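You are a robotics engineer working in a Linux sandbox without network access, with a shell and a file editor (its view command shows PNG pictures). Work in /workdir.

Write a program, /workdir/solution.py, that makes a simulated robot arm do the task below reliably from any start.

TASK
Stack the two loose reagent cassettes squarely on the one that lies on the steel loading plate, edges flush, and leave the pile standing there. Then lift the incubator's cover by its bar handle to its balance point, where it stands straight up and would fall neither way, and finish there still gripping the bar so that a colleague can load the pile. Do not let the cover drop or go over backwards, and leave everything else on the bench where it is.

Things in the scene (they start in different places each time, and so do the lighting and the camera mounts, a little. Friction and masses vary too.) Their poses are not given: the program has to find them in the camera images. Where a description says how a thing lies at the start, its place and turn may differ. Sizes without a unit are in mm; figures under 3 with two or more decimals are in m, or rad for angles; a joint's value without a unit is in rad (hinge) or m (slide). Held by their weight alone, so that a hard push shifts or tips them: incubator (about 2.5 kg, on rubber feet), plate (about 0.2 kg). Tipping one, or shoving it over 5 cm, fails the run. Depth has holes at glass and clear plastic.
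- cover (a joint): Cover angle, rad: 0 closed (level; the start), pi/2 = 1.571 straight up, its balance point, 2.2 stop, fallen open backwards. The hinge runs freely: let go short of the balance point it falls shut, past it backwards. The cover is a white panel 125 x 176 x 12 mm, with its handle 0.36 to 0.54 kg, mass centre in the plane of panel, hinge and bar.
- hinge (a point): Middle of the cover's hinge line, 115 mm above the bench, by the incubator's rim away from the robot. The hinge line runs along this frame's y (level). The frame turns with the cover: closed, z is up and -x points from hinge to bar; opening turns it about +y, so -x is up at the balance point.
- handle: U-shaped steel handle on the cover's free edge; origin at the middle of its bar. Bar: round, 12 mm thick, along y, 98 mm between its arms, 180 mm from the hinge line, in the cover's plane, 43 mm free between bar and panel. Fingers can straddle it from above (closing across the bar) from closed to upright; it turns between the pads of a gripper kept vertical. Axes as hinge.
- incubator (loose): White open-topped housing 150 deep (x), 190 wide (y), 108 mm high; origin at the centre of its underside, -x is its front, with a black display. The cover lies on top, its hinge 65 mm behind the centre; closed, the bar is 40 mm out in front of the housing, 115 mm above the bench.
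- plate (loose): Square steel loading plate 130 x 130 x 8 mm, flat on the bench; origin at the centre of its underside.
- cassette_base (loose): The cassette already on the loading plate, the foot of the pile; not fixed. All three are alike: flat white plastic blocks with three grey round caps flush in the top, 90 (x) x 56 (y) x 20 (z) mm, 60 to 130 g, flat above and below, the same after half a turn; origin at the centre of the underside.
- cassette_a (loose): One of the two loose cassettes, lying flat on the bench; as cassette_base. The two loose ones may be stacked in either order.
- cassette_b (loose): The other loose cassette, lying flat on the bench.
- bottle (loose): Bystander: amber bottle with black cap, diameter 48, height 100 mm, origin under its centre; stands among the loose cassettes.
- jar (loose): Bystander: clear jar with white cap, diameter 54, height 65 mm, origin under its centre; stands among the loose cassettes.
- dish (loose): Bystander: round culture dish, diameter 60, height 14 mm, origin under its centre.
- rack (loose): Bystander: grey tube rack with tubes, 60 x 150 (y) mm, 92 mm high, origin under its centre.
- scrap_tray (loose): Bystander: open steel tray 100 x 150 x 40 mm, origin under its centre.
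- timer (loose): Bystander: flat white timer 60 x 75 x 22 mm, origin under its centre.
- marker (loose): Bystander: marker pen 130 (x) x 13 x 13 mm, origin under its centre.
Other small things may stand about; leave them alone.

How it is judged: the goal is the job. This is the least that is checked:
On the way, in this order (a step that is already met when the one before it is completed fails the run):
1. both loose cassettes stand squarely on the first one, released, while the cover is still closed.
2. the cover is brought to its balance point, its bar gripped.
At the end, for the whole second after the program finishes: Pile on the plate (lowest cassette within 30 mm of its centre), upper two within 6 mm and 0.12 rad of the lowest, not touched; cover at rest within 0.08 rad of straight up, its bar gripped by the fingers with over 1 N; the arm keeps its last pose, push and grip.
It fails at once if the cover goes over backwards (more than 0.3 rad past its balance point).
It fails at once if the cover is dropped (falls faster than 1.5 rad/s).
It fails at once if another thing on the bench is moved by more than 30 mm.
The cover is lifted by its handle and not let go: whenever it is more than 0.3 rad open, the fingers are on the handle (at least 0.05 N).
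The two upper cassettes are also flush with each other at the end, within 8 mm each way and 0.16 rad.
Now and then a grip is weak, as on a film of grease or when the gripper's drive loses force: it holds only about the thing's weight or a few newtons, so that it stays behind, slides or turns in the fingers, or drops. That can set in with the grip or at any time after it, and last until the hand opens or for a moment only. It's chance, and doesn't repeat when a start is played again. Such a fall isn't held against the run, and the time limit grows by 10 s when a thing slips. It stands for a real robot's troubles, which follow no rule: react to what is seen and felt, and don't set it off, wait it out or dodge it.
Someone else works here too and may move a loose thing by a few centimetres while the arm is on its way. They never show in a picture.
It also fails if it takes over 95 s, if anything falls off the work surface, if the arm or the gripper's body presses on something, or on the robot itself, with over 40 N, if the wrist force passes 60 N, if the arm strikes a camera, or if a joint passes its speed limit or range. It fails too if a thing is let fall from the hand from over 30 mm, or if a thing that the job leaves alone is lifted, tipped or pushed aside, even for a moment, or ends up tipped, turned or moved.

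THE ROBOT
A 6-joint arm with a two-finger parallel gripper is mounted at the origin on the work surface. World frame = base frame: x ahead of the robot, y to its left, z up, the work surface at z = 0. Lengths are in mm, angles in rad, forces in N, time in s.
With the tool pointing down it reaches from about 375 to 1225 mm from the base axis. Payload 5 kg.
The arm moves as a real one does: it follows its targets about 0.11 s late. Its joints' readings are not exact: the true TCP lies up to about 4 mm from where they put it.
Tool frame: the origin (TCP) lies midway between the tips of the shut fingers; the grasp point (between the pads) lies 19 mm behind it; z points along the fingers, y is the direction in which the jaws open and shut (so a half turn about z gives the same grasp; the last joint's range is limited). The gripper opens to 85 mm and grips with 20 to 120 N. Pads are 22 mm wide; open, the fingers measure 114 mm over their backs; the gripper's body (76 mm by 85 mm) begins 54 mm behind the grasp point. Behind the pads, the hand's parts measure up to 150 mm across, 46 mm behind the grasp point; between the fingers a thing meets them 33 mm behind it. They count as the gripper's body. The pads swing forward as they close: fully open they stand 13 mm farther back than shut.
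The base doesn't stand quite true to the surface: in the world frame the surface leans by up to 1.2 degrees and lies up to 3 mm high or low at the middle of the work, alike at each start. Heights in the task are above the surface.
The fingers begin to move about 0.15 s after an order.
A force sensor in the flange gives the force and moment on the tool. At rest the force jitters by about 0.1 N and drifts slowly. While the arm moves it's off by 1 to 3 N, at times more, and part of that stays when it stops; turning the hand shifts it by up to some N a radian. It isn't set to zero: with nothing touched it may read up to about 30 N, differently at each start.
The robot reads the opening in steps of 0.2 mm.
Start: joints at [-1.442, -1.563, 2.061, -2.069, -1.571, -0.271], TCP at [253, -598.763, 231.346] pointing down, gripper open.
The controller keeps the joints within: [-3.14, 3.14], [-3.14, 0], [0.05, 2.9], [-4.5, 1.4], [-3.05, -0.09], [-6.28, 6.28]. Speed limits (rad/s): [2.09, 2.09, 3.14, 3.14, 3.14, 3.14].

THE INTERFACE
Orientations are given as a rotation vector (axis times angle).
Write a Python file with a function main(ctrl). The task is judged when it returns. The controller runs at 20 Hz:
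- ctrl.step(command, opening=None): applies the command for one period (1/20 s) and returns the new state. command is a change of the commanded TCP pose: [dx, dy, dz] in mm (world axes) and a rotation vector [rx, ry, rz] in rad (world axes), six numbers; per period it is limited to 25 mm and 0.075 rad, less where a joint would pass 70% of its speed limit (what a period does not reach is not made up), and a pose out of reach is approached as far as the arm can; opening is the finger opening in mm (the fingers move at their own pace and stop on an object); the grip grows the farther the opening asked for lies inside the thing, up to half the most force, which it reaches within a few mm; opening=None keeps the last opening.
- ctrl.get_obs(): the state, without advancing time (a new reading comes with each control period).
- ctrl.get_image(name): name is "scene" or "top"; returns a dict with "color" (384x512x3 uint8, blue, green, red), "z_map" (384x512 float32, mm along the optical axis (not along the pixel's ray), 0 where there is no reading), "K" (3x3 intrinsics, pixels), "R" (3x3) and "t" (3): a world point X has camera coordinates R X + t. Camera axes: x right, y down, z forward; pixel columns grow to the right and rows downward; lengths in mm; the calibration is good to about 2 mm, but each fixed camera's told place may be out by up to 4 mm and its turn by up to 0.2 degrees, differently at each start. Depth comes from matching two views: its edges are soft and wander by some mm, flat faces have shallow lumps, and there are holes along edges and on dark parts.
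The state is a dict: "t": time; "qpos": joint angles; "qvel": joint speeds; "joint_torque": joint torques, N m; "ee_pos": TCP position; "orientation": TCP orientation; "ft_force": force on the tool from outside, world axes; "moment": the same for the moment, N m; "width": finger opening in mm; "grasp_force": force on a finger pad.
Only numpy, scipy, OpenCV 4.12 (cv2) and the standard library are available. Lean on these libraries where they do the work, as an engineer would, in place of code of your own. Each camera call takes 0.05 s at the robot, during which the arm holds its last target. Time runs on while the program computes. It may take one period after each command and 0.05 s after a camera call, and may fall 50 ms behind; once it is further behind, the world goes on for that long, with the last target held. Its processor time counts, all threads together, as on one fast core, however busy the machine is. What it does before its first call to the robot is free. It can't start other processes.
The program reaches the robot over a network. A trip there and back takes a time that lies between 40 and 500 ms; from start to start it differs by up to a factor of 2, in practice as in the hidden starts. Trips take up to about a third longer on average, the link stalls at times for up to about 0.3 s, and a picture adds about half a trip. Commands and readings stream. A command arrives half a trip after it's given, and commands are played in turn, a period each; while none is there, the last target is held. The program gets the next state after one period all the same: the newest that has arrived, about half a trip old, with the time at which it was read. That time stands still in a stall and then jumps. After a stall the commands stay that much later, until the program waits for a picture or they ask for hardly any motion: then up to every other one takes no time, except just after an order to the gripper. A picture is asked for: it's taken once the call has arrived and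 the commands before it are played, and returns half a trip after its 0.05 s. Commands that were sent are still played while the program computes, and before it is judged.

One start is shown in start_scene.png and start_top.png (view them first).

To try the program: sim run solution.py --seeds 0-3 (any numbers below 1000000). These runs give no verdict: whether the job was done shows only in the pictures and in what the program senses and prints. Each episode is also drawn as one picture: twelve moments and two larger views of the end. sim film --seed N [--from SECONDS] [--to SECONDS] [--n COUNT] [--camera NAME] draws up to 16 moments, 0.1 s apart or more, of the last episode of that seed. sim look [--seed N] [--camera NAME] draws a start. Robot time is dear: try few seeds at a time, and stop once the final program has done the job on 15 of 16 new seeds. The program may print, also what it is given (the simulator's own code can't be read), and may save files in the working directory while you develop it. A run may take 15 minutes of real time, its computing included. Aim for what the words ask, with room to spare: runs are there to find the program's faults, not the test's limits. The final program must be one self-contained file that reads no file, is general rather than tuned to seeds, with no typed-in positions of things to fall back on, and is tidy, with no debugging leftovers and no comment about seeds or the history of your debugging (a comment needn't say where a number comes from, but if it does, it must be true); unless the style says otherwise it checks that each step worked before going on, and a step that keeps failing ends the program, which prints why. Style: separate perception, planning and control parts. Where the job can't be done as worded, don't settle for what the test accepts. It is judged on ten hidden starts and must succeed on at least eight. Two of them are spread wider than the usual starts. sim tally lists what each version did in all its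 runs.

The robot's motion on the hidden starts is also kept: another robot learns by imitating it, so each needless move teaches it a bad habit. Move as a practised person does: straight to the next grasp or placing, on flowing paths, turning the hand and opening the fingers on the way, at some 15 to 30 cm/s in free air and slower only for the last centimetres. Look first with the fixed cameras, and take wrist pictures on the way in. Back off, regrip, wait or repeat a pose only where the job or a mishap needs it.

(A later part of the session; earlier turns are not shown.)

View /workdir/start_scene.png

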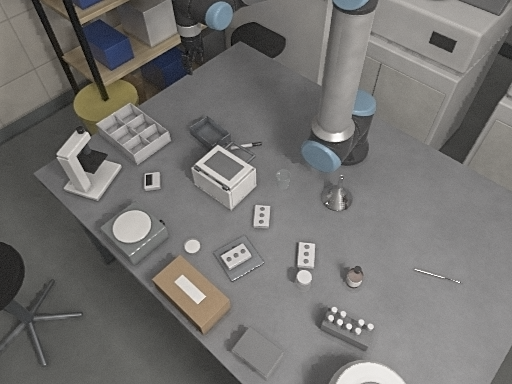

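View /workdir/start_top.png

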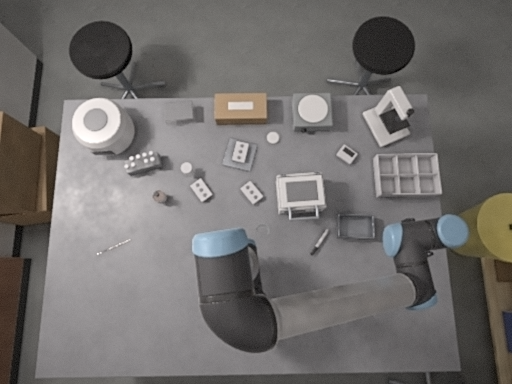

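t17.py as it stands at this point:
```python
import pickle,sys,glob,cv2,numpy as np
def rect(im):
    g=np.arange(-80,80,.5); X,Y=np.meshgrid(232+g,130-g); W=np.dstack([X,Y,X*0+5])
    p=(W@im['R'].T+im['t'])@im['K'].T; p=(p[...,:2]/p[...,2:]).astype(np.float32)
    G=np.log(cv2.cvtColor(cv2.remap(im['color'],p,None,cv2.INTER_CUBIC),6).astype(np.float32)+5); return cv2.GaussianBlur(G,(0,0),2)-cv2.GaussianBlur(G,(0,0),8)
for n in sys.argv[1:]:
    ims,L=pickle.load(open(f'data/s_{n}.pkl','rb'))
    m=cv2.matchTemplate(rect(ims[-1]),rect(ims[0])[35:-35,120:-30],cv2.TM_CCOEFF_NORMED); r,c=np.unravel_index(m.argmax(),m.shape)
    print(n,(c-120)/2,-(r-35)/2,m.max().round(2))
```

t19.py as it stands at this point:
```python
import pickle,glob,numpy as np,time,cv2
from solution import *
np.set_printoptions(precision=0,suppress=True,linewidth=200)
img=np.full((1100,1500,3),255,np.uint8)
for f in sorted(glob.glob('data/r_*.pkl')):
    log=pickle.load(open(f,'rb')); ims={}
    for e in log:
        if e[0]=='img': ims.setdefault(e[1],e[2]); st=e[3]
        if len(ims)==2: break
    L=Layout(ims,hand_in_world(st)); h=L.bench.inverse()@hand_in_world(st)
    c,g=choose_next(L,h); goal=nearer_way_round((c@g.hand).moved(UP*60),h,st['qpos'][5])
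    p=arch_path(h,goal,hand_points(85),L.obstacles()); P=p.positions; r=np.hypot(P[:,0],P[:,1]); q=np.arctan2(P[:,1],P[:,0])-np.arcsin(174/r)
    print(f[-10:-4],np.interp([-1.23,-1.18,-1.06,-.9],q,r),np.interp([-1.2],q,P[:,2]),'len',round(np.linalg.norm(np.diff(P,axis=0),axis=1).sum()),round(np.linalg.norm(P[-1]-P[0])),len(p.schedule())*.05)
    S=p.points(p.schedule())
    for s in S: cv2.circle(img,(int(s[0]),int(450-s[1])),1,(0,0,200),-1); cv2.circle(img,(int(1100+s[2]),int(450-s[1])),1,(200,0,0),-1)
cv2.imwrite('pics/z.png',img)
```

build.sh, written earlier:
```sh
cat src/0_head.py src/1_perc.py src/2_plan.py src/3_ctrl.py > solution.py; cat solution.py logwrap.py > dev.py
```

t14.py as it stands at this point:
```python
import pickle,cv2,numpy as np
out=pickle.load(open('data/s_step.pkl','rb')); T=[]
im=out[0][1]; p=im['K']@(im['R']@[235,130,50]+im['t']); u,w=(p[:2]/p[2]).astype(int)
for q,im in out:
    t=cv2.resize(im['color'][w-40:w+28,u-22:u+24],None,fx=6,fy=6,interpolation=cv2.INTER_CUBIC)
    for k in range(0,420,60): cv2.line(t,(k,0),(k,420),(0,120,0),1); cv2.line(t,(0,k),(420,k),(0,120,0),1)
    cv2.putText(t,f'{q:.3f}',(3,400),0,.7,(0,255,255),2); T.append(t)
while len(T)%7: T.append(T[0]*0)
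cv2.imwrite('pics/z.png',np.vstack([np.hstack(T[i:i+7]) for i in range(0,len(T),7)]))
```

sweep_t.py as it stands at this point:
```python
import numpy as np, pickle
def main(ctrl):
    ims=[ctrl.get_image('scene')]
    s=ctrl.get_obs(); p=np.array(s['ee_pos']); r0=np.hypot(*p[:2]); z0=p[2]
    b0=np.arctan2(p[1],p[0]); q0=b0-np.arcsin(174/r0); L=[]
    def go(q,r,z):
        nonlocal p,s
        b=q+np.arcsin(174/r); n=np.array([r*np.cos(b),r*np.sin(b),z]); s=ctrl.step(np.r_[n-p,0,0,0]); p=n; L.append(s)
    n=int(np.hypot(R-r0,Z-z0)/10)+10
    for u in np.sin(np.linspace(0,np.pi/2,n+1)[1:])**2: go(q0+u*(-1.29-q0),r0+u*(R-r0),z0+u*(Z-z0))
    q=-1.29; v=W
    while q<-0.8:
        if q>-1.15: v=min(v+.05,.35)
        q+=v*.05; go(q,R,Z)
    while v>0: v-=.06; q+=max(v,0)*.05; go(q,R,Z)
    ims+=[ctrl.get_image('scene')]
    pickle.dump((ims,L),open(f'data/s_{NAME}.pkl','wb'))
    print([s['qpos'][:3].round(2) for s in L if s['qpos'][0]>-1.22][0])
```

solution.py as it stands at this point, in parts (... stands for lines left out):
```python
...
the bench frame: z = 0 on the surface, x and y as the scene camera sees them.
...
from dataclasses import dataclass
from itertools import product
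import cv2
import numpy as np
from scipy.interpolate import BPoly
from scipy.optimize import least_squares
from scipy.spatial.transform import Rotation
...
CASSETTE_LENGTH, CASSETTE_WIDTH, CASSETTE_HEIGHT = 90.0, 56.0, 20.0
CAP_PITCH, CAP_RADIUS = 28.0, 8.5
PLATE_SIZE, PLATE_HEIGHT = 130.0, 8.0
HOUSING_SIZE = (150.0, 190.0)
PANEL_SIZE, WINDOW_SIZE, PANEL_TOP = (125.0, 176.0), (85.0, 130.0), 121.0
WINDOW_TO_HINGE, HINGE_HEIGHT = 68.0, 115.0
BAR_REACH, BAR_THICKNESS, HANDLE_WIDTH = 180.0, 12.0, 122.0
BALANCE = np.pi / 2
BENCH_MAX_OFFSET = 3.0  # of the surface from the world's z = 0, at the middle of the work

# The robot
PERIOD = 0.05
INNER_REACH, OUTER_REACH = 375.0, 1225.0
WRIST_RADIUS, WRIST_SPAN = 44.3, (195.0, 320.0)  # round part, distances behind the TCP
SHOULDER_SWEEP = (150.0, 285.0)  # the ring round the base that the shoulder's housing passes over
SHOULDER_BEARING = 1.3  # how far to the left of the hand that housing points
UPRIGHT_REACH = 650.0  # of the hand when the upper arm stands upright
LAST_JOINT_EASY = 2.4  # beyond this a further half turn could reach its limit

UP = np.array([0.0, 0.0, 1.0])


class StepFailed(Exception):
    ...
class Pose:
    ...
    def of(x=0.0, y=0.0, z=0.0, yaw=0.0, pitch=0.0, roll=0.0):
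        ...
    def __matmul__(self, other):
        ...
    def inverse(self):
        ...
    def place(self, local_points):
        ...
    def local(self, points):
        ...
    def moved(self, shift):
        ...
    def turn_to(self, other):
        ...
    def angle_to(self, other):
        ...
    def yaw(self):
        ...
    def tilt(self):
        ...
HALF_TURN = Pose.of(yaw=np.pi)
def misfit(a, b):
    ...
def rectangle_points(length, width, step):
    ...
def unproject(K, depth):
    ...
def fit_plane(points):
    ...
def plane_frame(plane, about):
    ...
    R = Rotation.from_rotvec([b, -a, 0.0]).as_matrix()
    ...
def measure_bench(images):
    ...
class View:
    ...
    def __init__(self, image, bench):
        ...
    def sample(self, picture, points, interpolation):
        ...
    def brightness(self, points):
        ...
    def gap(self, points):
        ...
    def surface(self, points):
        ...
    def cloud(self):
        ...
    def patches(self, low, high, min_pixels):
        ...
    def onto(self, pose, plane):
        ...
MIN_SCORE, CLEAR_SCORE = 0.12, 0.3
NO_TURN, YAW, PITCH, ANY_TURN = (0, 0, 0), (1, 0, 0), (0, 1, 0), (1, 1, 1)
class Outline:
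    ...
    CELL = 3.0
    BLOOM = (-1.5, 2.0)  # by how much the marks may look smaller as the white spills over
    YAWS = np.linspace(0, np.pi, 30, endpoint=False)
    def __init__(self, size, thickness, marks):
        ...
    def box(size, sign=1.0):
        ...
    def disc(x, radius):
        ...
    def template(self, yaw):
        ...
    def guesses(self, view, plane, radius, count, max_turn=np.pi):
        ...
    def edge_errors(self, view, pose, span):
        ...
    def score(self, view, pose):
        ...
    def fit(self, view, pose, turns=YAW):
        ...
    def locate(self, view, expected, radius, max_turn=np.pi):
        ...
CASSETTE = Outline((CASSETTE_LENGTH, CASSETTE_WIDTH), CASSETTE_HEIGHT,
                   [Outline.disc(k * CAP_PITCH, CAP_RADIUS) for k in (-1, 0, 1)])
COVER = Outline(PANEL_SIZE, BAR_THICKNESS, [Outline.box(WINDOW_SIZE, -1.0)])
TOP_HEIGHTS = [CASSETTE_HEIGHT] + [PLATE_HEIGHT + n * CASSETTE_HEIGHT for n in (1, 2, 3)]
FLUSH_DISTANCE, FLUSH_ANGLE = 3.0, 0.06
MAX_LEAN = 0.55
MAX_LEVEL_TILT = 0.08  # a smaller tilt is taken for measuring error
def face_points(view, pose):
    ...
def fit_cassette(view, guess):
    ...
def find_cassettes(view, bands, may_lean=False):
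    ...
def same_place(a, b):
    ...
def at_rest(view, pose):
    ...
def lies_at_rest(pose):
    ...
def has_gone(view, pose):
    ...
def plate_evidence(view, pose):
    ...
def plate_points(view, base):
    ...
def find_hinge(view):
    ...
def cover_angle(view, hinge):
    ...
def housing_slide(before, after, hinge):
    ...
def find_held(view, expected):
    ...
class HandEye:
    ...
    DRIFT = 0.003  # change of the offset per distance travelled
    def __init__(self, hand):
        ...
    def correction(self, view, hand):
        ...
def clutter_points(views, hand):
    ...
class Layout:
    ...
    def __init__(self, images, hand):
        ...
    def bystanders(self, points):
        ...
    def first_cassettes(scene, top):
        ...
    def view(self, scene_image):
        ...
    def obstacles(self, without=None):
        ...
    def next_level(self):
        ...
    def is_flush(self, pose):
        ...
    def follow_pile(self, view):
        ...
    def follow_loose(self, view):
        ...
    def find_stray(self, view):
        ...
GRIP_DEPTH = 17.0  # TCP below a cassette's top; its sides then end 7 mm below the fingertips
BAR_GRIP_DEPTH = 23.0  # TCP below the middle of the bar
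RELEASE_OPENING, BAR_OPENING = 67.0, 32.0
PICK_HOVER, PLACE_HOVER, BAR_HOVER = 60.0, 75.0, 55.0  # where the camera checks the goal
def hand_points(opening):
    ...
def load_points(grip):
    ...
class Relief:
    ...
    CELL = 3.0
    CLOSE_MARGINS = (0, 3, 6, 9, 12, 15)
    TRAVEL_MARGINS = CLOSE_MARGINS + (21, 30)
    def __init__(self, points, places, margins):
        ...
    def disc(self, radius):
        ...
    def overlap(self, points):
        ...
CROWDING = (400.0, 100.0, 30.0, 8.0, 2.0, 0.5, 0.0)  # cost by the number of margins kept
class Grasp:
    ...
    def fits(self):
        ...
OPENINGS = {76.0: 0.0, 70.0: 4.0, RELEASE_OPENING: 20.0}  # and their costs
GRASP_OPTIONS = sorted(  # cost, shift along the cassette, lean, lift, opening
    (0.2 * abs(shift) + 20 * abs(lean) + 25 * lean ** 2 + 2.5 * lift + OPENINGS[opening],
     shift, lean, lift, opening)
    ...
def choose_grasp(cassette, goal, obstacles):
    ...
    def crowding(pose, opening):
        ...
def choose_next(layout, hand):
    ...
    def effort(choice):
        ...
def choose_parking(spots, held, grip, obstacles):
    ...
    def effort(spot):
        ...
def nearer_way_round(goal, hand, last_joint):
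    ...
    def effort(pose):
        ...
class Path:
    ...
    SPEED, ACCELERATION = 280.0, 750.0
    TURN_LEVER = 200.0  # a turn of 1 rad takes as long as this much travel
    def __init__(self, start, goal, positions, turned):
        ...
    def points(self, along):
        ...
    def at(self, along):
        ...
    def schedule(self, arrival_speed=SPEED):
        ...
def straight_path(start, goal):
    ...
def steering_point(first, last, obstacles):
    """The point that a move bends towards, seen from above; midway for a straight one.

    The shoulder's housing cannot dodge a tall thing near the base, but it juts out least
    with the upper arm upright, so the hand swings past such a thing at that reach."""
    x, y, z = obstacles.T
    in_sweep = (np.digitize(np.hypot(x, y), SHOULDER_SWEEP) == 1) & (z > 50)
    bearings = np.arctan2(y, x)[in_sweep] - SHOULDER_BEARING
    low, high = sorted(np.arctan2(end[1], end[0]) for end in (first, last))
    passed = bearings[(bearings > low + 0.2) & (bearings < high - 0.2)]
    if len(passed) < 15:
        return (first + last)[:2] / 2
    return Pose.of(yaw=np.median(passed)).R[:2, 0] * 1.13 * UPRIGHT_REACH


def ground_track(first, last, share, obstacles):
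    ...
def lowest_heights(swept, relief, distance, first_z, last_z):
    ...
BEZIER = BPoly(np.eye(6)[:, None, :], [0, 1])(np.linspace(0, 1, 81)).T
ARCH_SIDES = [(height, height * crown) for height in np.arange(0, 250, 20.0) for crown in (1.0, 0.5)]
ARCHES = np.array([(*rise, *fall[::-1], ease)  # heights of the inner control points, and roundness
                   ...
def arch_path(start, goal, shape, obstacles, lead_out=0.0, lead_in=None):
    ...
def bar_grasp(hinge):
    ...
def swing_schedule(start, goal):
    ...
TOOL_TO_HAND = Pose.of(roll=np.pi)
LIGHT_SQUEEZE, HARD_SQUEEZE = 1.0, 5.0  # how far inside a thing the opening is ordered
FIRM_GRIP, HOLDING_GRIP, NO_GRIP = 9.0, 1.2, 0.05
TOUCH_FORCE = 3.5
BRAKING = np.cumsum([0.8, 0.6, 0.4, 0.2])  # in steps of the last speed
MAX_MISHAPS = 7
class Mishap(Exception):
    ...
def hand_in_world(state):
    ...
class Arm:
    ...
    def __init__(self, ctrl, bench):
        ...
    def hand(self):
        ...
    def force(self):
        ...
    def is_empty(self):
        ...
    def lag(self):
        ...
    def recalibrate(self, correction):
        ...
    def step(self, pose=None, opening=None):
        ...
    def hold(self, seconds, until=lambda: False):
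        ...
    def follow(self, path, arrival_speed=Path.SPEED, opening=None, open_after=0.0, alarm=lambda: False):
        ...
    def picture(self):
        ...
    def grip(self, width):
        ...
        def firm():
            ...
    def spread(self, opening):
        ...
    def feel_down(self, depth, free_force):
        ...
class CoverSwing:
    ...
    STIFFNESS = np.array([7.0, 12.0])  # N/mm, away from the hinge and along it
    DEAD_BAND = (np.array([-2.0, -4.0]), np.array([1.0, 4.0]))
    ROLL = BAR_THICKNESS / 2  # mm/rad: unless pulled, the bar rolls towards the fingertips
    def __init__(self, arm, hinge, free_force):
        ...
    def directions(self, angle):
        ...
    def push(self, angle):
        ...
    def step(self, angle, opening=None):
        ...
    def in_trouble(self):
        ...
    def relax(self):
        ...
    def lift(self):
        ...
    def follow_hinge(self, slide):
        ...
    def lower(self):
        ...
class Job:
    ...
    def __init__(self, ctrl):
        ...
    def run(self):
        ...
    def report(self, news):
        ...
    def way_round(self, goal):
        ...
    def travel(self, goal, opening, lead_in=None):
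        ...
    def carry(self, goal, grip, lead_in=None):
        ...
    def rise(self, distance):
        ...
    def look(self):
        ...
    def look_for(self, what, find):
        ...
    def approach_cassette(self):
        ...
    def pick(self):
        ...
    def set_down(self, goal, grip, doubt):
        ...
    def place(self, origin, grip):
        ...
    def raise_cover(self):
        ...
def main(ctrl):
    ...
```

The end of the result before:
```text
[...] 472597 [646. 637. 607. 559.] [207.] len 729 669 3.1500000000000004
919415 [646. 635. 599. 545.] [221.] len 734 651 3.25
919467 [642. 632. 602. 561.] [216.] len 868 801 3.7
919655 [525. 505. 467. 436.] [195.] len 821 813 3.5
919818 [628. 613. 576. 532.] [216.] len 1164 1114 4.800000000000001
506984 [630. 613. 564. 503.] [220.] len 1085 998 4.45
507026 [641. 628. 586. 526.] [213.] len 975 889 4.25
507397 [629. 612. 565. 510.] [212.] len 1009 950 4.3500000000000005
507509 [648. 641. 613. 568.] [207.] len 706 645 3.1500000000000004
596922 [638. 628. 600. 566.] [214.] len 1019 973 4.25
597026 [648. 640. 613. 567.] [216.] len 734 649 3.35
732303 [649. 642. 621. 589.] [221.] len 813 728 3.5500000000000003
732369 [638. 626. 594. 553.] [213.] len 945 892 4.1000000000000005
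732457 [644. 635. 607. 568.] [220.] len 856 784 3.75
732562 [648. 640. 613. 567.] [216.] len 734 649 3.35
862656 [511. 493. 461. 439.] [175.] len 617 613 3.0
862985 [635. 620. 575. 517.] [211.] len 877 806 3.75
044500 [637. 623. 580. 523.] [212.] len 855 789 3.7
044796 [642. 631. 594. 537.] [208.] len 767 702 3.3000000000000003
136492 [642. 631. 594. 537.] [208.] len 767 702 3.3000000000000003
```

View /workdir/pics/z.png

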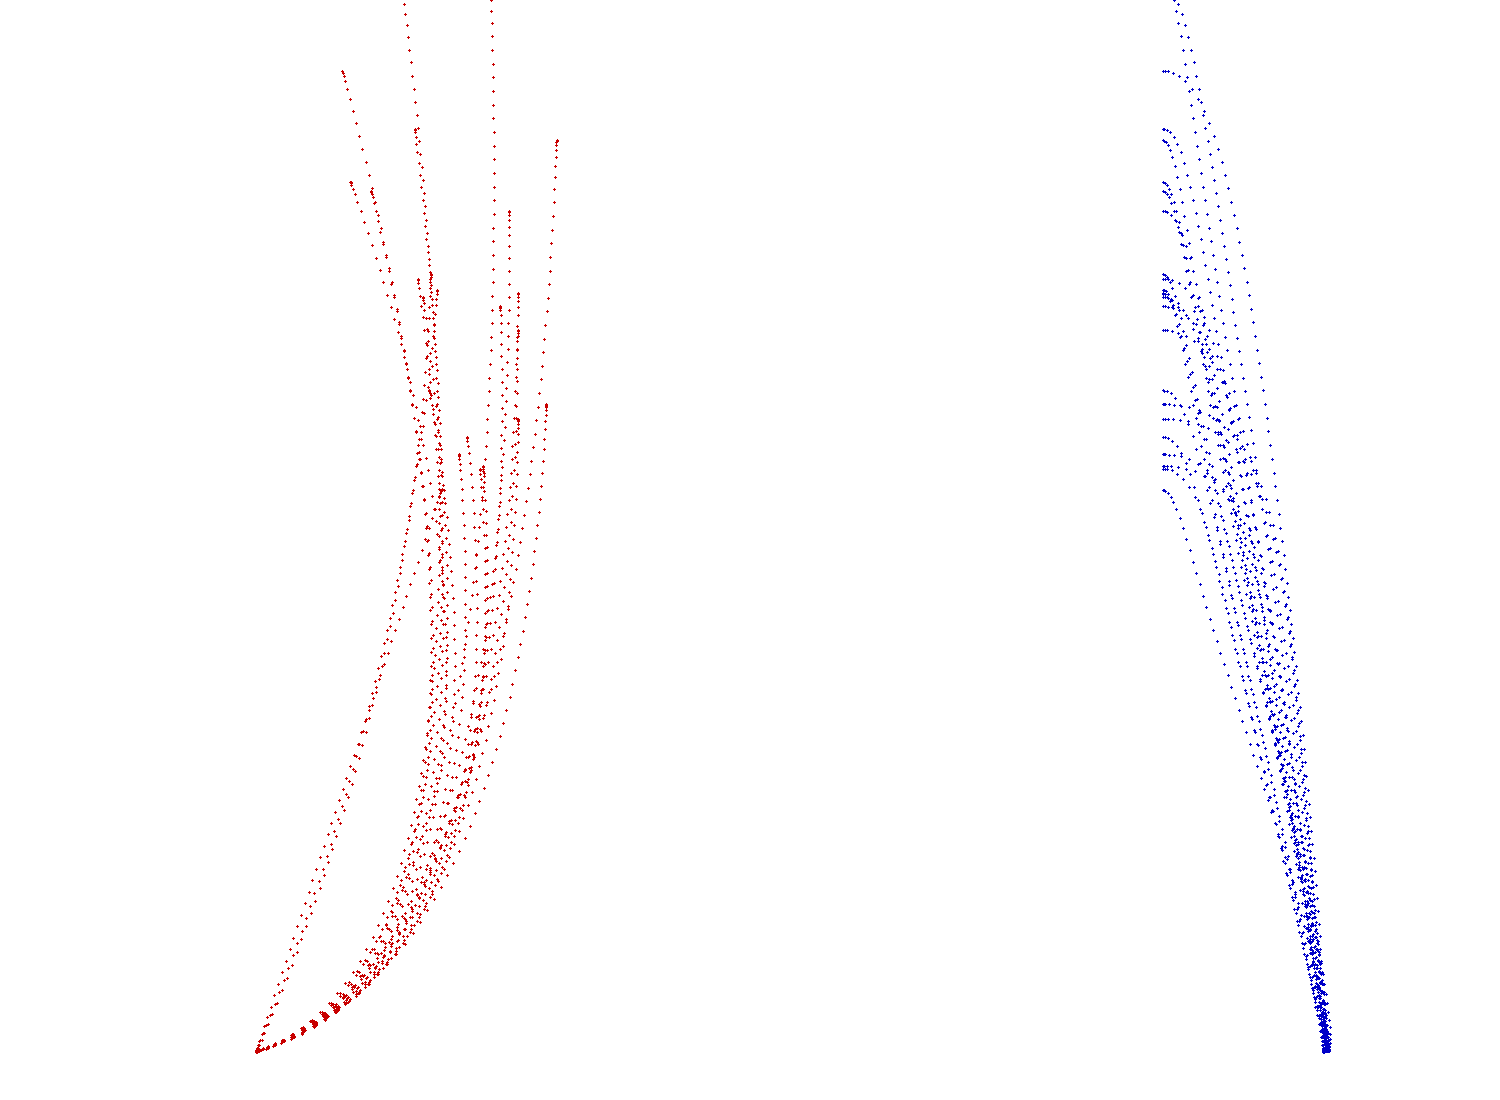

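```bash
cd /workdir && sim run solution.py --seeds 100-103; sim tally | tail -2
```

```text
seed 100: ran (26.06 s, 0.41 s of it while the program computed)
  peaks (forces smoothed over 0.04 s; joint_speed as a share of its limit): {'wrist_N': 12.81, 'joint_speed': 0.42}
  printed:
    9.9 s: cassette stacked, 0.7 mm off
    17.7 s: cassette stacked, 0.7 mm off
    24.7 s: cover upright, held with 43 N
seed 101: ran (26.18 s, 0.58 s of it while the program computed)
  peaks (forces smoothed over 0.04 s; joint_speed as a share of its limit): {'wrist_N': 18.51, 'joint_speed': 0.38}
  printed:
    10.1 s: cassette stacked, 0.8 mm off
    17.6 s: cassette stacked, 0.6 mm off
    24.8 s: cover upright, held with 41 N
seed 102: ran (27.57 s, 0.57 s of it while the program computed)
  peaks (forces smoothed over 0.04 s; joint_speed as a share of its limit): {'wrist_N': 16.47, 'joint_speed': 0.3}; upsets: ['cassette_a was moved 26 mm at 3.4 s']
  printed:
    10.1 s: cassette stacked, 0.3 mm off
    19.0 s: cassette stacked, 0.8 mm off
    26.2 s: cover upright, held with 42 N
seed 103: ran (28.13 s, 0.72 s of it while the program computed)
  peaks (forces smoothed over 0.04 s; joint_speed as a share of its limit): {'wrist_N': 17.49, 'joint_speed': 0.44}; upsets: ['cassette_a was moved 18 mm at 3.7 s']
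  printed:
    11.7 s: cassette stacked, 0.8 mm off
    19.7 s: cassette stacked, 1.0 mm off
    26.8 s: cover upright, held with 43 N
seed 100 drawn, picture: /workdir/pics/film_66_100.png
seed 101 drawn, picture: /workdir/pics/film_66_101.png
seed 102 drawn, picture: /workdir/pics/film_66_102.png
seed 103 drawn, picture: /workdir/pics/film_66_103.png
4 run
version 30, sw_u20.py: 1 runs, on seeds 10; peak wrist force 2 N, highest fall 0 mm, largest shift of a thing to be left alone 6 mm
version 31, solution.py as it stands: 4 runs, on seeds 100-103; peak wrist force 18 N, highest fall 0 mm, largest shift of a thing to be left alone 8 mm
```

```bash
cd /workdir && cat > ends.py <<'E'
import sys,glob,cv2,numpy as np
T=[]
for s in sys.argv[1:]:
    f=sorted(glob.glob(f'pics/film_*_{s}.png'))[-1]; im=cv2.imread(f)[-450:]
    t=np.hstack([im[90:330,90:480],im[100:420,700:1100][:240] if 0 else cv2.resize(im[60:400,690:1110],None,fx=240/340,fy=240/340)])
    t=np.hstack([cv2.resize(im[90:330,90:480],None,fx=340/240,fy=340/240,interpolation=cv2.INTER_CUBIC),im[60:400,690:1110]])
    cv2.putText(t,s,(5,20),0,.7,(0,255,255),2); T.append(t)
cv2.imwrite('pics/z.png',np.vstack([np.hstack(T[i:i+2]) for i in range(0,len(T),2)]))
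E
python3 ends.py 100 101 102 103
```

View /workdir/pics/z.png

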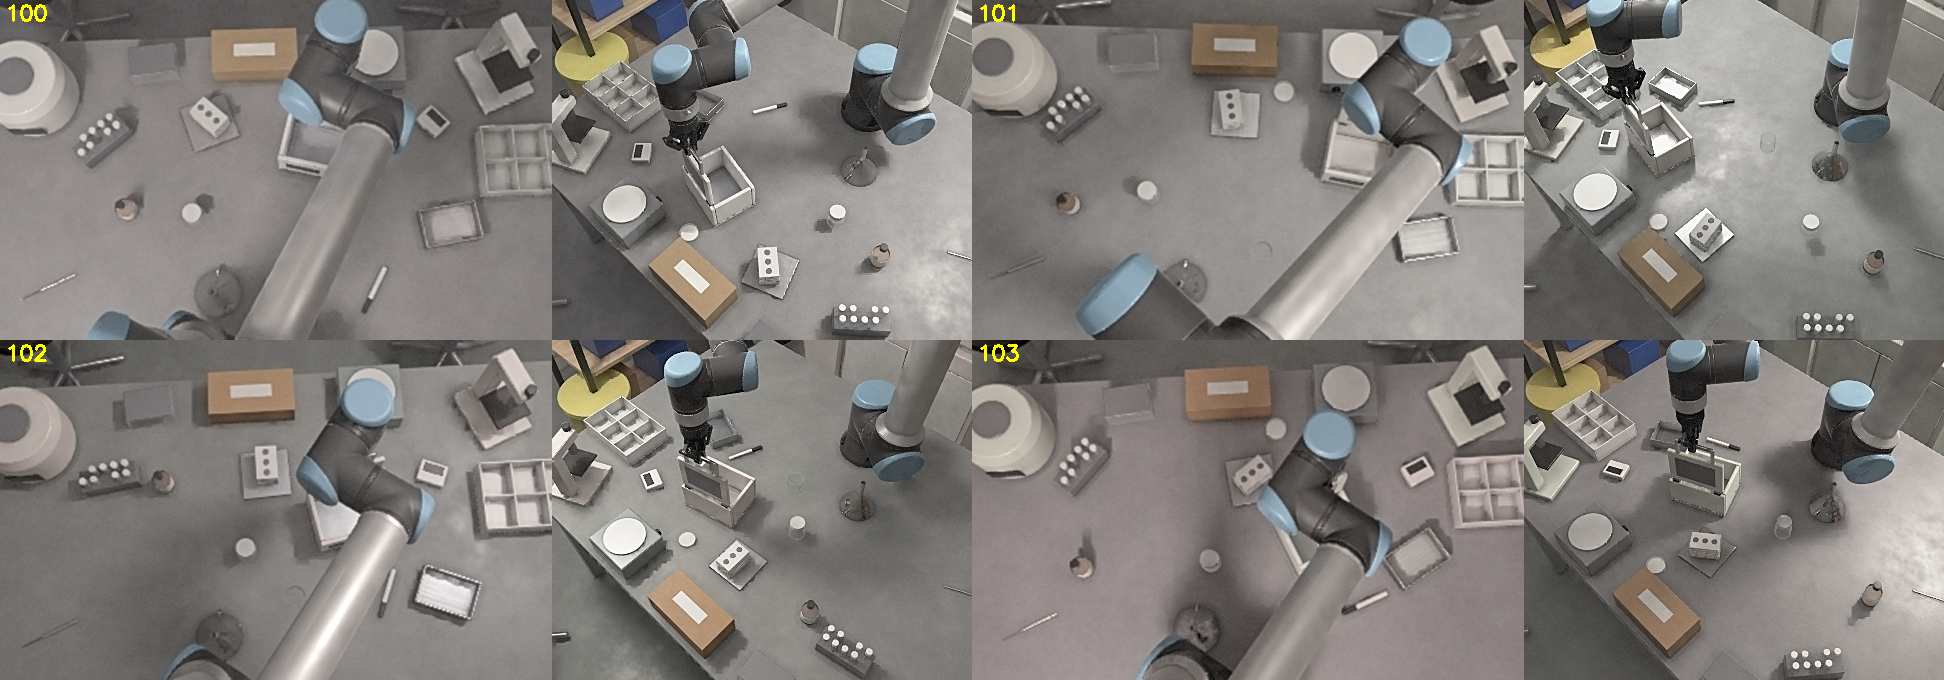

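```bash
cd /workdir && (cat solution.py; cat <<'E'
def main(ctrl):
    import pickle,time
    L=[]; ims=[]
    class W:
        def step(s,c,opening=None): L.append(ctrl.step(c,opening=opening)); return L[-1]
        def get_obs(s): return ctrl.get_obs()
        def get_image(s,n):
            im=ctrl.get_image(n)
            if n=='scene': ims.append(im)
            return im
    j=Job(W()); j.approach_cassette()
    n=int(time.time()*1000)%1000000; pickle.dump((ims,L),open(f'data/s_f{n}.pkl','wb'))
    q=np.array([s['qpos'] for s in L]); print('f%d'%n,np.interp([-1.23,-1.18,-1.06,-.9],q[:,0],q[:,1]).round(2))
E
) > first.py; sim run first.py --seeds 100-103 | grep -v drawn | tee out.txt| grep -v 'peaks\|printed'; sim tally first.py | tail -1; python3 t17.py $(grep -o 'f[0-9]\{3,6\}' out.txt)
```

```text
seed 100: ran (5.49 s, 0.3 s of it while the program computed)
    f853190 [-1.58 -1.59 -1.65 -1.75]
seed 101: ran (6.07 s, 0.59 s of it while the program computed)
    f853139 [-1.59 -1.61 -1.67 -1.76]
seed 102: ran (6.0 s, 0.4 s of it while the program computed)
    f852441 [-1.59 -1.6  -1.63 -1.68]
seed 103: ran (6.72 s, 0.31 s of it while the program computed)
    f852453 [-1.6  -1.62 -1.68 -1.74]
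4 run
version 32, first.py as it stands: 4 runs, on seeds 100-103; peak wrist force 3 N, highest fall 0 mm, largest shift of a thing to be left alone 8 mm
f853190 2.0 6.0 0.62
f853139 -31.0 -17.5 0.2
f852441 1.0 6.5 0.45
f852453 3.0 7.0 0.27
```

```bash
cd /workdir && mk(){ (cat sweep_t.py | sed 's/if q>-1.15: v=min(v+.05,.35)/if q>-1.15: v=min(v+.05,.43)/'; echo "NAME,R,Z,W='$1',$2,$3,$4") > sw_$1.py; sim run sw_$1.py --seeds $5 | grep '\['; sim tally sw_$1.py | tail -1 | sed 's/.*largest/largest/'; }
mk v1 690 230 0.1 102-103; mk v2 690 230 0.4 102-103
```

```text
    [-1.21 -1.5   1.99]
    [-1.22 -1.5   1.99]
largest shift of a thing to be left alone 6 mm
    [-1.21 -1.5   1.99]
    [-1.21 -1.5   1.99]
largest shift of a thing to be left alone 6 mm
```

```bash
cd /workdir && sed -i 's/^UPRIGHT_REACH = 650.0  # of the hand when the upper arm stands upright/UPRIGHT_REACH = 680.0  # of the hand when the upper arm stands about upright/' src/0_head.py && sed -i 's/\* 1.13 \* UPRIGHT_REACH/* 1.22 * UPRIGHT_REACH/' src/2_plan.py && sh build.sh && python3 t19.py | head -14 && sim run solution.py --seeds 104-107 | grep -v drawn; sim tally | tail -1; python3 ends.py 104 105 106 107
```

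View /workdir/pics/z.png

```text
401334 [520. 500. 463. 433.] [196.] len 806 800 3.6
370009 [520. 500. 463. 433.] [196.] len 806 800 3.6
370182 [684. 683. 666. 623.] [221.] len 833 704 3.6
472498 [662. 652. 612. 553.] [218.] len 1186 1088 5.0
472500 [679. 675. 653. 609.] [209.] len 906 818 3.8000000000000003
472565 [668. 657. 609. 534.] [221.] len 988 883 4.15
472597 [682. 681. 661. 606.] [210.] len 778 669 3.35
919415 [685. 681. 653. 588.] [223.] len 779 651 3.4000000000000004
919467 [678. 675. 654. 609.] [215.] len 906 801 3.85
919655 [525. 505. 467. 436.] [195.] len 821 813 3.5
919818 [665. 657. 627. 582.] [217.] len 1202 1114 4.95
506984 [663. 650. 601. 527.] [221.] len 1114 998 4.6000000000000005
507026 [673. 664. 624. 552.] [214.] len 1008 889 4.4
507397 [668. 659. 620. 559.] [214.] len 1049 950 4.5
seed 104: ran (25.32 s, 0.86 s of it while the program computed)
  peaks (forces smoothed over 0.04 s; joint_speed as a share of its limit): {'wrist_N': 15.81, 'joint_speed': 0.25}
  printed:
    9.5 s: cassette stacked, 0.8 mm off
    17.0 s: cassette stacked, 0.9 mm off
    24.0 s: cover upright, held with 41 N
seed 105: ran (25.73 s, 0.78 s of it while the program computed)
  peaks (forces smoothed over 0.04 s; joint_speed as a share of its limit): {'wrist_N': 22.59, 'joint_speed': 0.28}; upsets: ['cassette_a was moved 29 mm at 3.4 s']
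  printed:
    9.7 s: cassette stacked, 1.7 mm off
    16.6 s: cassette stacked, 0.8 mm off
    24.4 s: cover upright, held with 43 N
seed 106: ran (25.82 s, 0.75 s of it while the program computed)
  peaks (forces smoothed over 0.04 s; joint_speed as a share of its limit): {'wrist_N': 18.07, 'joint_speed': 0.24}
  printed:
    9.7 s: cassette stacked, 0.5 mm off
    16.7 s: cassette stacked, 0.8 mm off
    24.5 s: cover upright, held with 43 N
seed 107: ran (26.44 s, 0.69 s of it while the program computed)
  peaks (forces smoothed over 0.04 s; joint_speed as a share of its limit): {'wrist_N': 18.91, 'joint_speed': 0.39}
  printed:
    10.2 s: cassette stacked, 1.4 mm off
    18.0 s: cassette stacked, 1.5 mm off
    25.1 s: cover upright, held with 42 N
4 run
version 35, solution.py as it stands: 4 runs, on seeds 104-107; peak wrist force 23 N, highest fall 0 mm, largest shift of a thing to be left alone 7 mm
```

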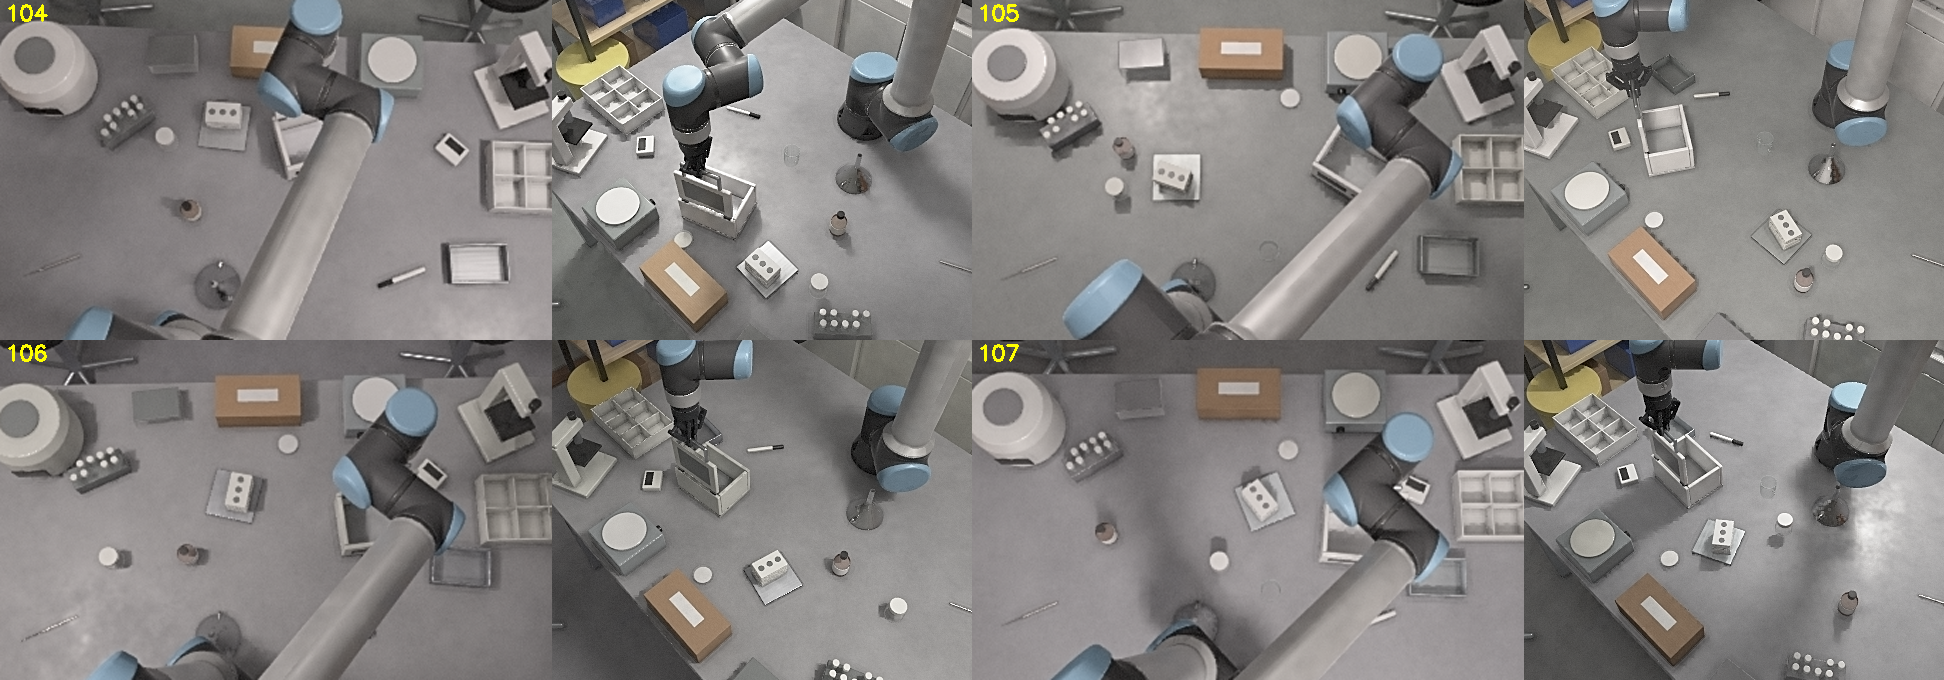

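```bash
cd /workdir && sim run solution.py --seeds 108-111 | grep -v drawn; sim tally | tail -1; python3 ends.py 108 109 110 111
```

View /workdir/pics/z.png

```text
seed 108: ran (26.01 s, 0.69 s of it while the program computed)
  peaks (forces smoothed over 0.04 s; joint_speed as a share of its limit): {'wrist_N': 17.81, 'joint_speed': 0.38}; upsets: ['cassette_a was moved 27 mm at 3.7 s']
  printed:
    10.3 s: cassette stacked, 0.4 mm off
    17.6 s: cassette stacked, 0.8 mm off
    24.6 s: cover upright, held with 41 N
seed 109: ran (28.97 s, 0.97 s of it while the program computed)
  peaks (forces smoothed over 0.04 s; joint_speed as a share of its limit): {'wrist_N': 12.65, 'joint_speed': 0.42}
  printed:
    10.2 s: cassette stacked, 0.4 mm off
    20.0 s: cassette stacked, 0.9 mm off
    27.6 s: cover upright, held with 41 N
seed 110: ran (27.16 s, 0.42 s of it while the program computed)
  peaks (forces smoothed over 0.04 s; joint_speed as a share of its limit): {'wrist_N': 16.97, 'joint_speed': 0.44}
  printed:
    11.4 s: cassette stacked, 0.6 mm off
    18.2 s: cassette stacked, 0.7 mm off
    25.8 s: cover upright, held with 43 N
seed 111: ran (26.87 s, 0.92 s of it while the program computed)
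  peaks (forces smoothed over 0.04 s; joint_speed as a share of its limit): {'wrist_N': 15.19, 'joint_speed': 0.4}
  printed:
    10.0 s: cassette stacked, 0.8 mm off
    18.3 s: cassette stacked, 1.1 mm off
    25.5 s: cover upright, held with 41 N
4 run
version 35, solution.py as it stands: 8 runs, on seeds 104-111; peak wrist force 23 N, highest fall 0 mm, largest shift of a thing to be left alone 7 mm
```

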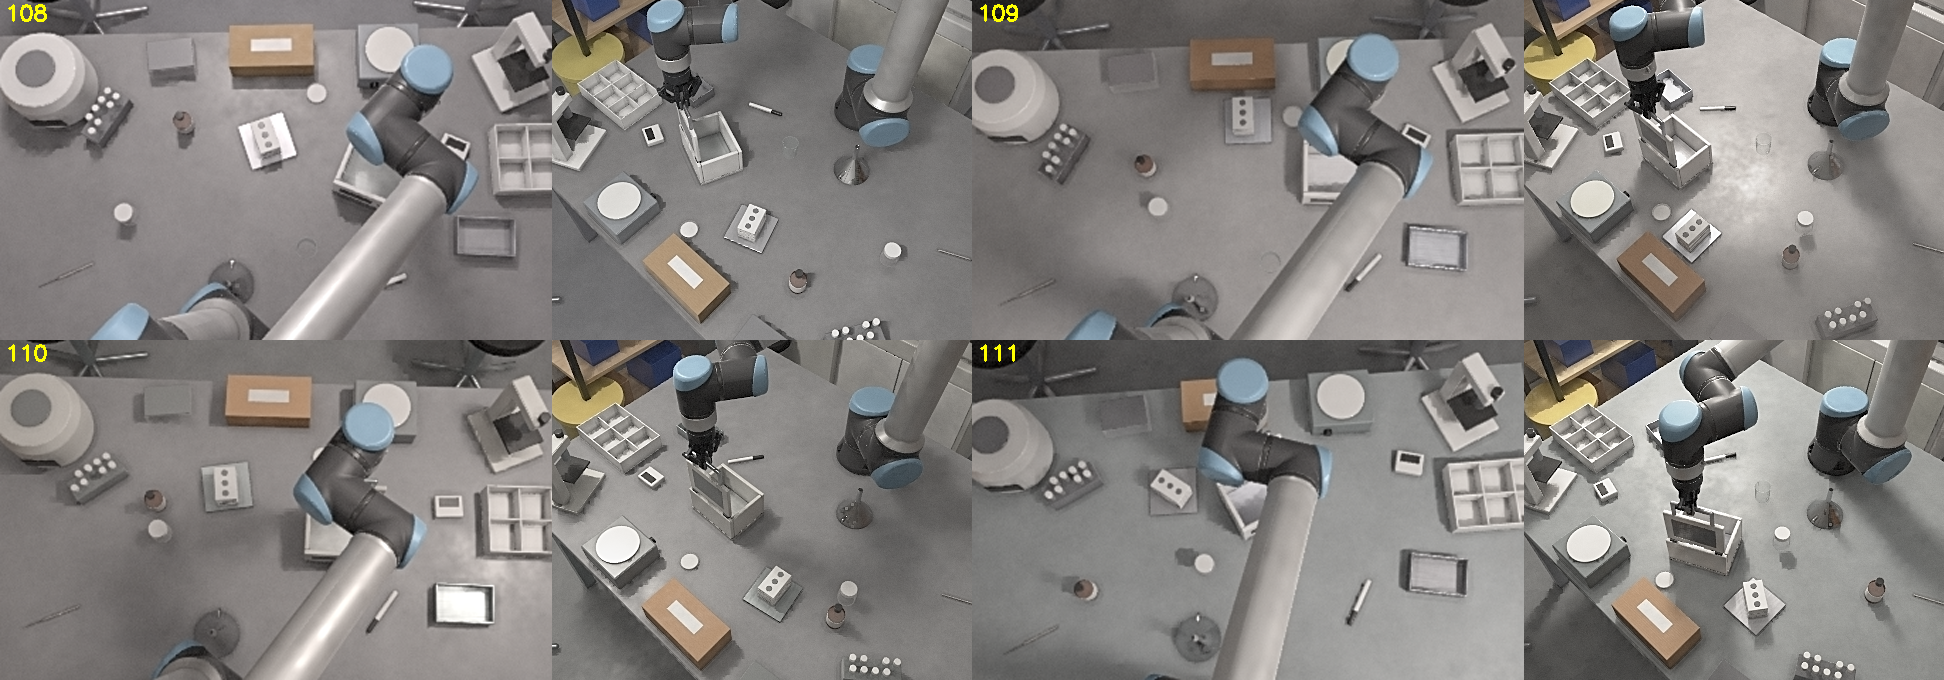

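```bash
cd /workdir && sim run solution.py --seeds 112-115 | grep -v drawn; sim tally | tail -1; python3 ends.py 112 113 114 115
```

View /workdir/pics/z.png

```text
seed 112: ran (27.76 s, 0.62 s of it while the program computed)
  peaks (forces smoothed over 0.04 s; joint_speed as a share of its limit): {'wrist_N': 15.99, 'joint_speed': 0.45}
  printed:
    10.5 s: cassette stacked, 1.3 mm off
    18.9 s: cassette stacked, 1.6 mm off
    26.4 s: cover upright, held with 42 N
seed 113: ran (27.79 s, 0.6 s of it while the program computed)
  peaks (forces smoothed over 0.04 s; joint_speed as a share of its limit): {'wrist_N': 15.82, 'joint_speed': 0.39}
  printed:
    10.9 s: cassette stacked, 0.8 mm off
    19.5 s: cassette stacked, 0.4 mm off
    26.4 s: cover upright, held with 41 N
seed 114: ran (28.56 s, 0.94 s of it while the program computed)
  peaks (forces smoothed over 0.04 s; joint_speed as a share of its limit): {'wrist_N': 16.94, 'joint_speed': 0.42}
  printed:
    11.1 s: cassette stacked, 1.1 mm off
    19.5 s: cassette stacked, 1.0 mm off
    27.2 s: cover upright, held with 41 N
seed 115: ran (28.86 s, 0.91 s of it while the program computed)
  peaks (forces smoothed over 0.04 s; joint_speed as a share of its limit): {'wrist_N': 23.51, 'joint_speed': 0.42}
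  printed:
    10.6 s: cassette stacked, 2.2 mm off
    19.5 s: cassette stacked, 2.1 mm off
    27.5 s: cover upright, held with 42 N
4 run
version 35, solution.py as it stands: 12 runs, on seeds 104-115; peak wrist force 24 N, highest fall 0 mm, largest shift of a thing to be left alone 7 mm
```

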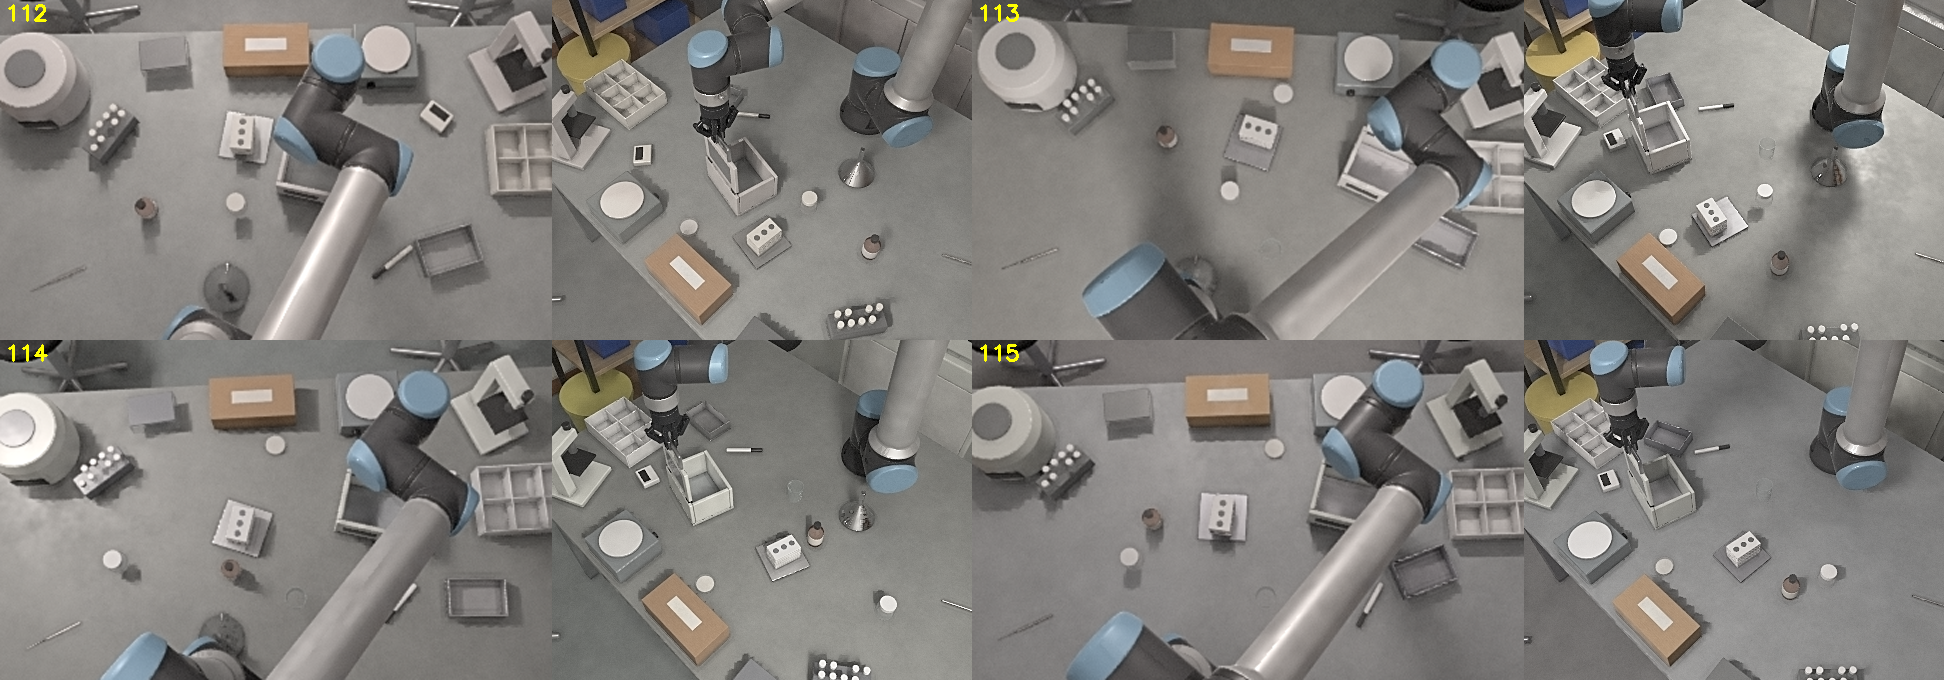

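```bash
cd /workdir && sim run solution.py --seeds 116-119 | grep -v drawn; sim tally | tail -1; python3 ends.py 116 117 118 119
```

View /workdir/pics/z.png

```text
seed 116: ran (25.56 s, 0.92 s of it while the program computed)
  peaks (forces smoothed over 0.04 s; joint_speed as a share of its limit): {'wrist_N': 10.02, 'joint_speed': 0.35}
  printed:
    10.1 s: cassette stacked, 0.7 mm off
    17.2 s: cassette stacked, 1.0 mm off
    24.2 s: cover upright, held with 41 N
seed 117: ran (28.69 s, 0.65 s of it while the program computed)
  peaks (forces smoothed over 0.04 s; joint_speed as a share of its limit): {'wrist_N': 15.92, 'joint_speed': 0.46}; upsets: ['cassette_a was moved 29 mm at 5.1 s']
  printed:
    12.5 s: cassette stacked, 1.0 mm off
    20.0 s: cassette stacked, 0.7 mm off
    27.3 s: cover upright, held with 41 N
seed 118: ran (29.81 s, 0.86 s of it while the program computed)
  peaks (forces smoothed over 0.04 s; joint_speed as a share of its limit): {'wrist_N': 12.99, 'joint_speed': 0.41}; upsets: ['cassette_a was moved 15 mm at 4.3 s']
  printed:
    12.5 s: cassette stacked, 0.8 mm off
    20.5 s: cassette stacked, 0.6 mm off
    28.4 s: cover upright, held with 41 N
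seed 119: ran (27.57 s, 0.71 s of it while the program computed)
  peaks (forces smoothed over 0.04 s; joint_speed as a share of its limit): {'wrist_N': 15.11, 'joint_speed': 0.28}; upsets: ['cassette_a was moved 27 mm at 3.8 s']
  printed:
    10.2 s: cassette stacked, 2.0 mm off
    18.2 s: cassette stacked, 1.4 mm off
    26.2 s: cover upright, held with 41 N
4 run
version 35, solution.py as it stands: 16 runs, on seeds 104-119; peak wrist force 24 N, highest fall 0 mm, largest shift of a thing to be left alone 7 mm
```

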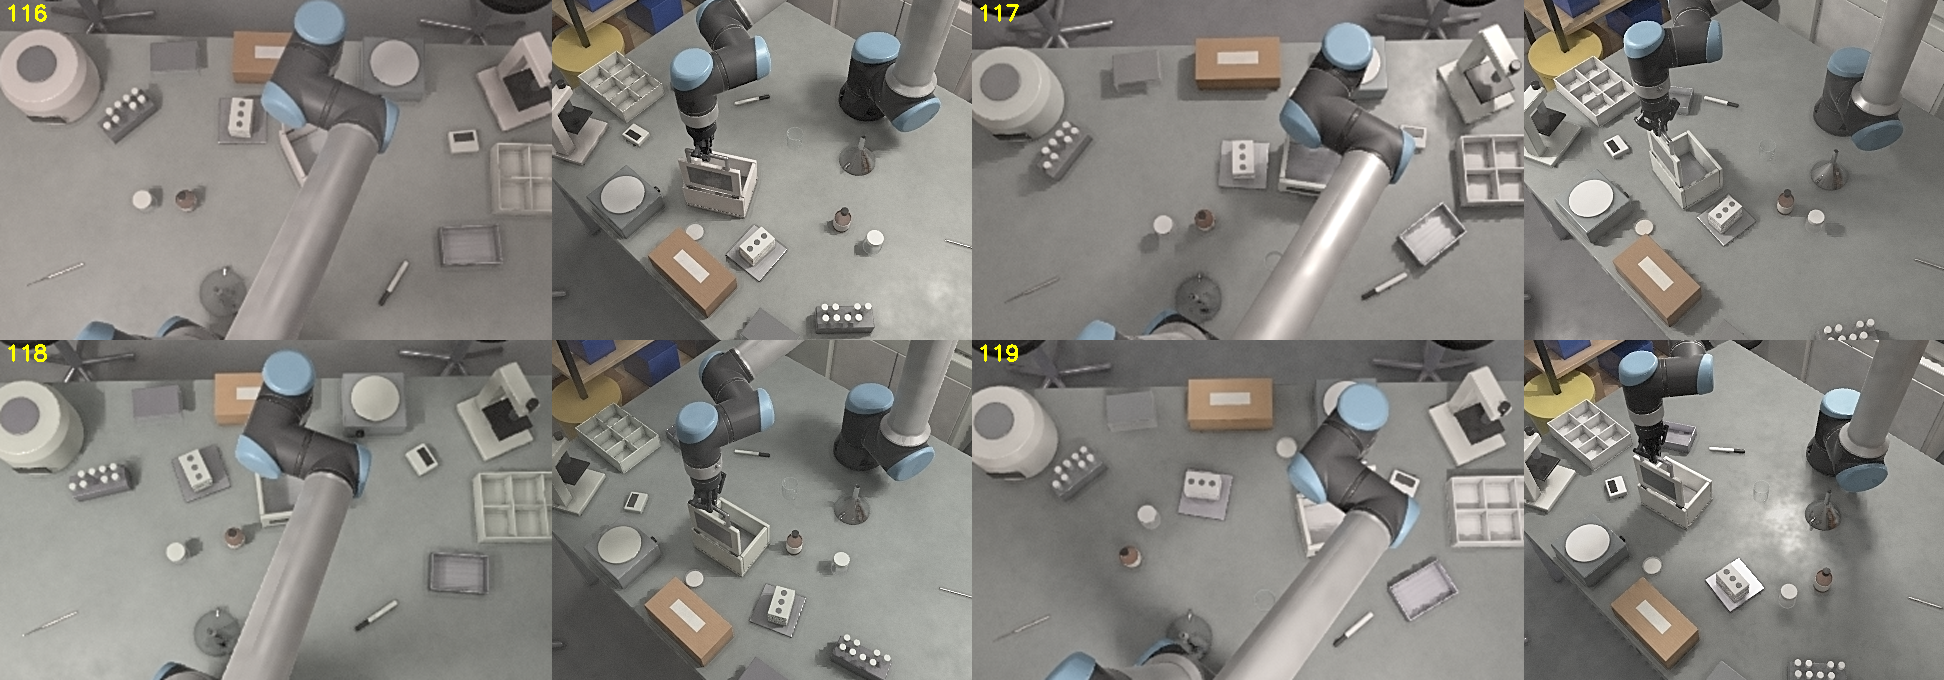

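```bash
cd /workdir && sim tally solution.py | tail -1; grep -n -i "seed\|open(\|pickle\|debug\|print(" solution.py; grep -n "^import\|^from" solution.py; python3 -m pyflakes solution.py 2>/dev/null; wc -l solution.py
```

```text
version 35, solution.py as it stands: 16 runs, on seeds 104-119; peak wrist force 24 N, highest fall 0 mm, largest shift of a thing to be left alone 7 mm
1143:        print(f"{self.arm.state['t']:.1f} s: {news}")
1319:        print(f"Stopped: {reason}.")
8:from dataclasses import dataclass
9:from itertools import product
11:import cv2
12:import numpy as np
13:from scipy.interpolate import BPoly
14:from scipy.optimize import least_squares
15:from scipy.spatial.transform import Rotation
1319 solution.py
```

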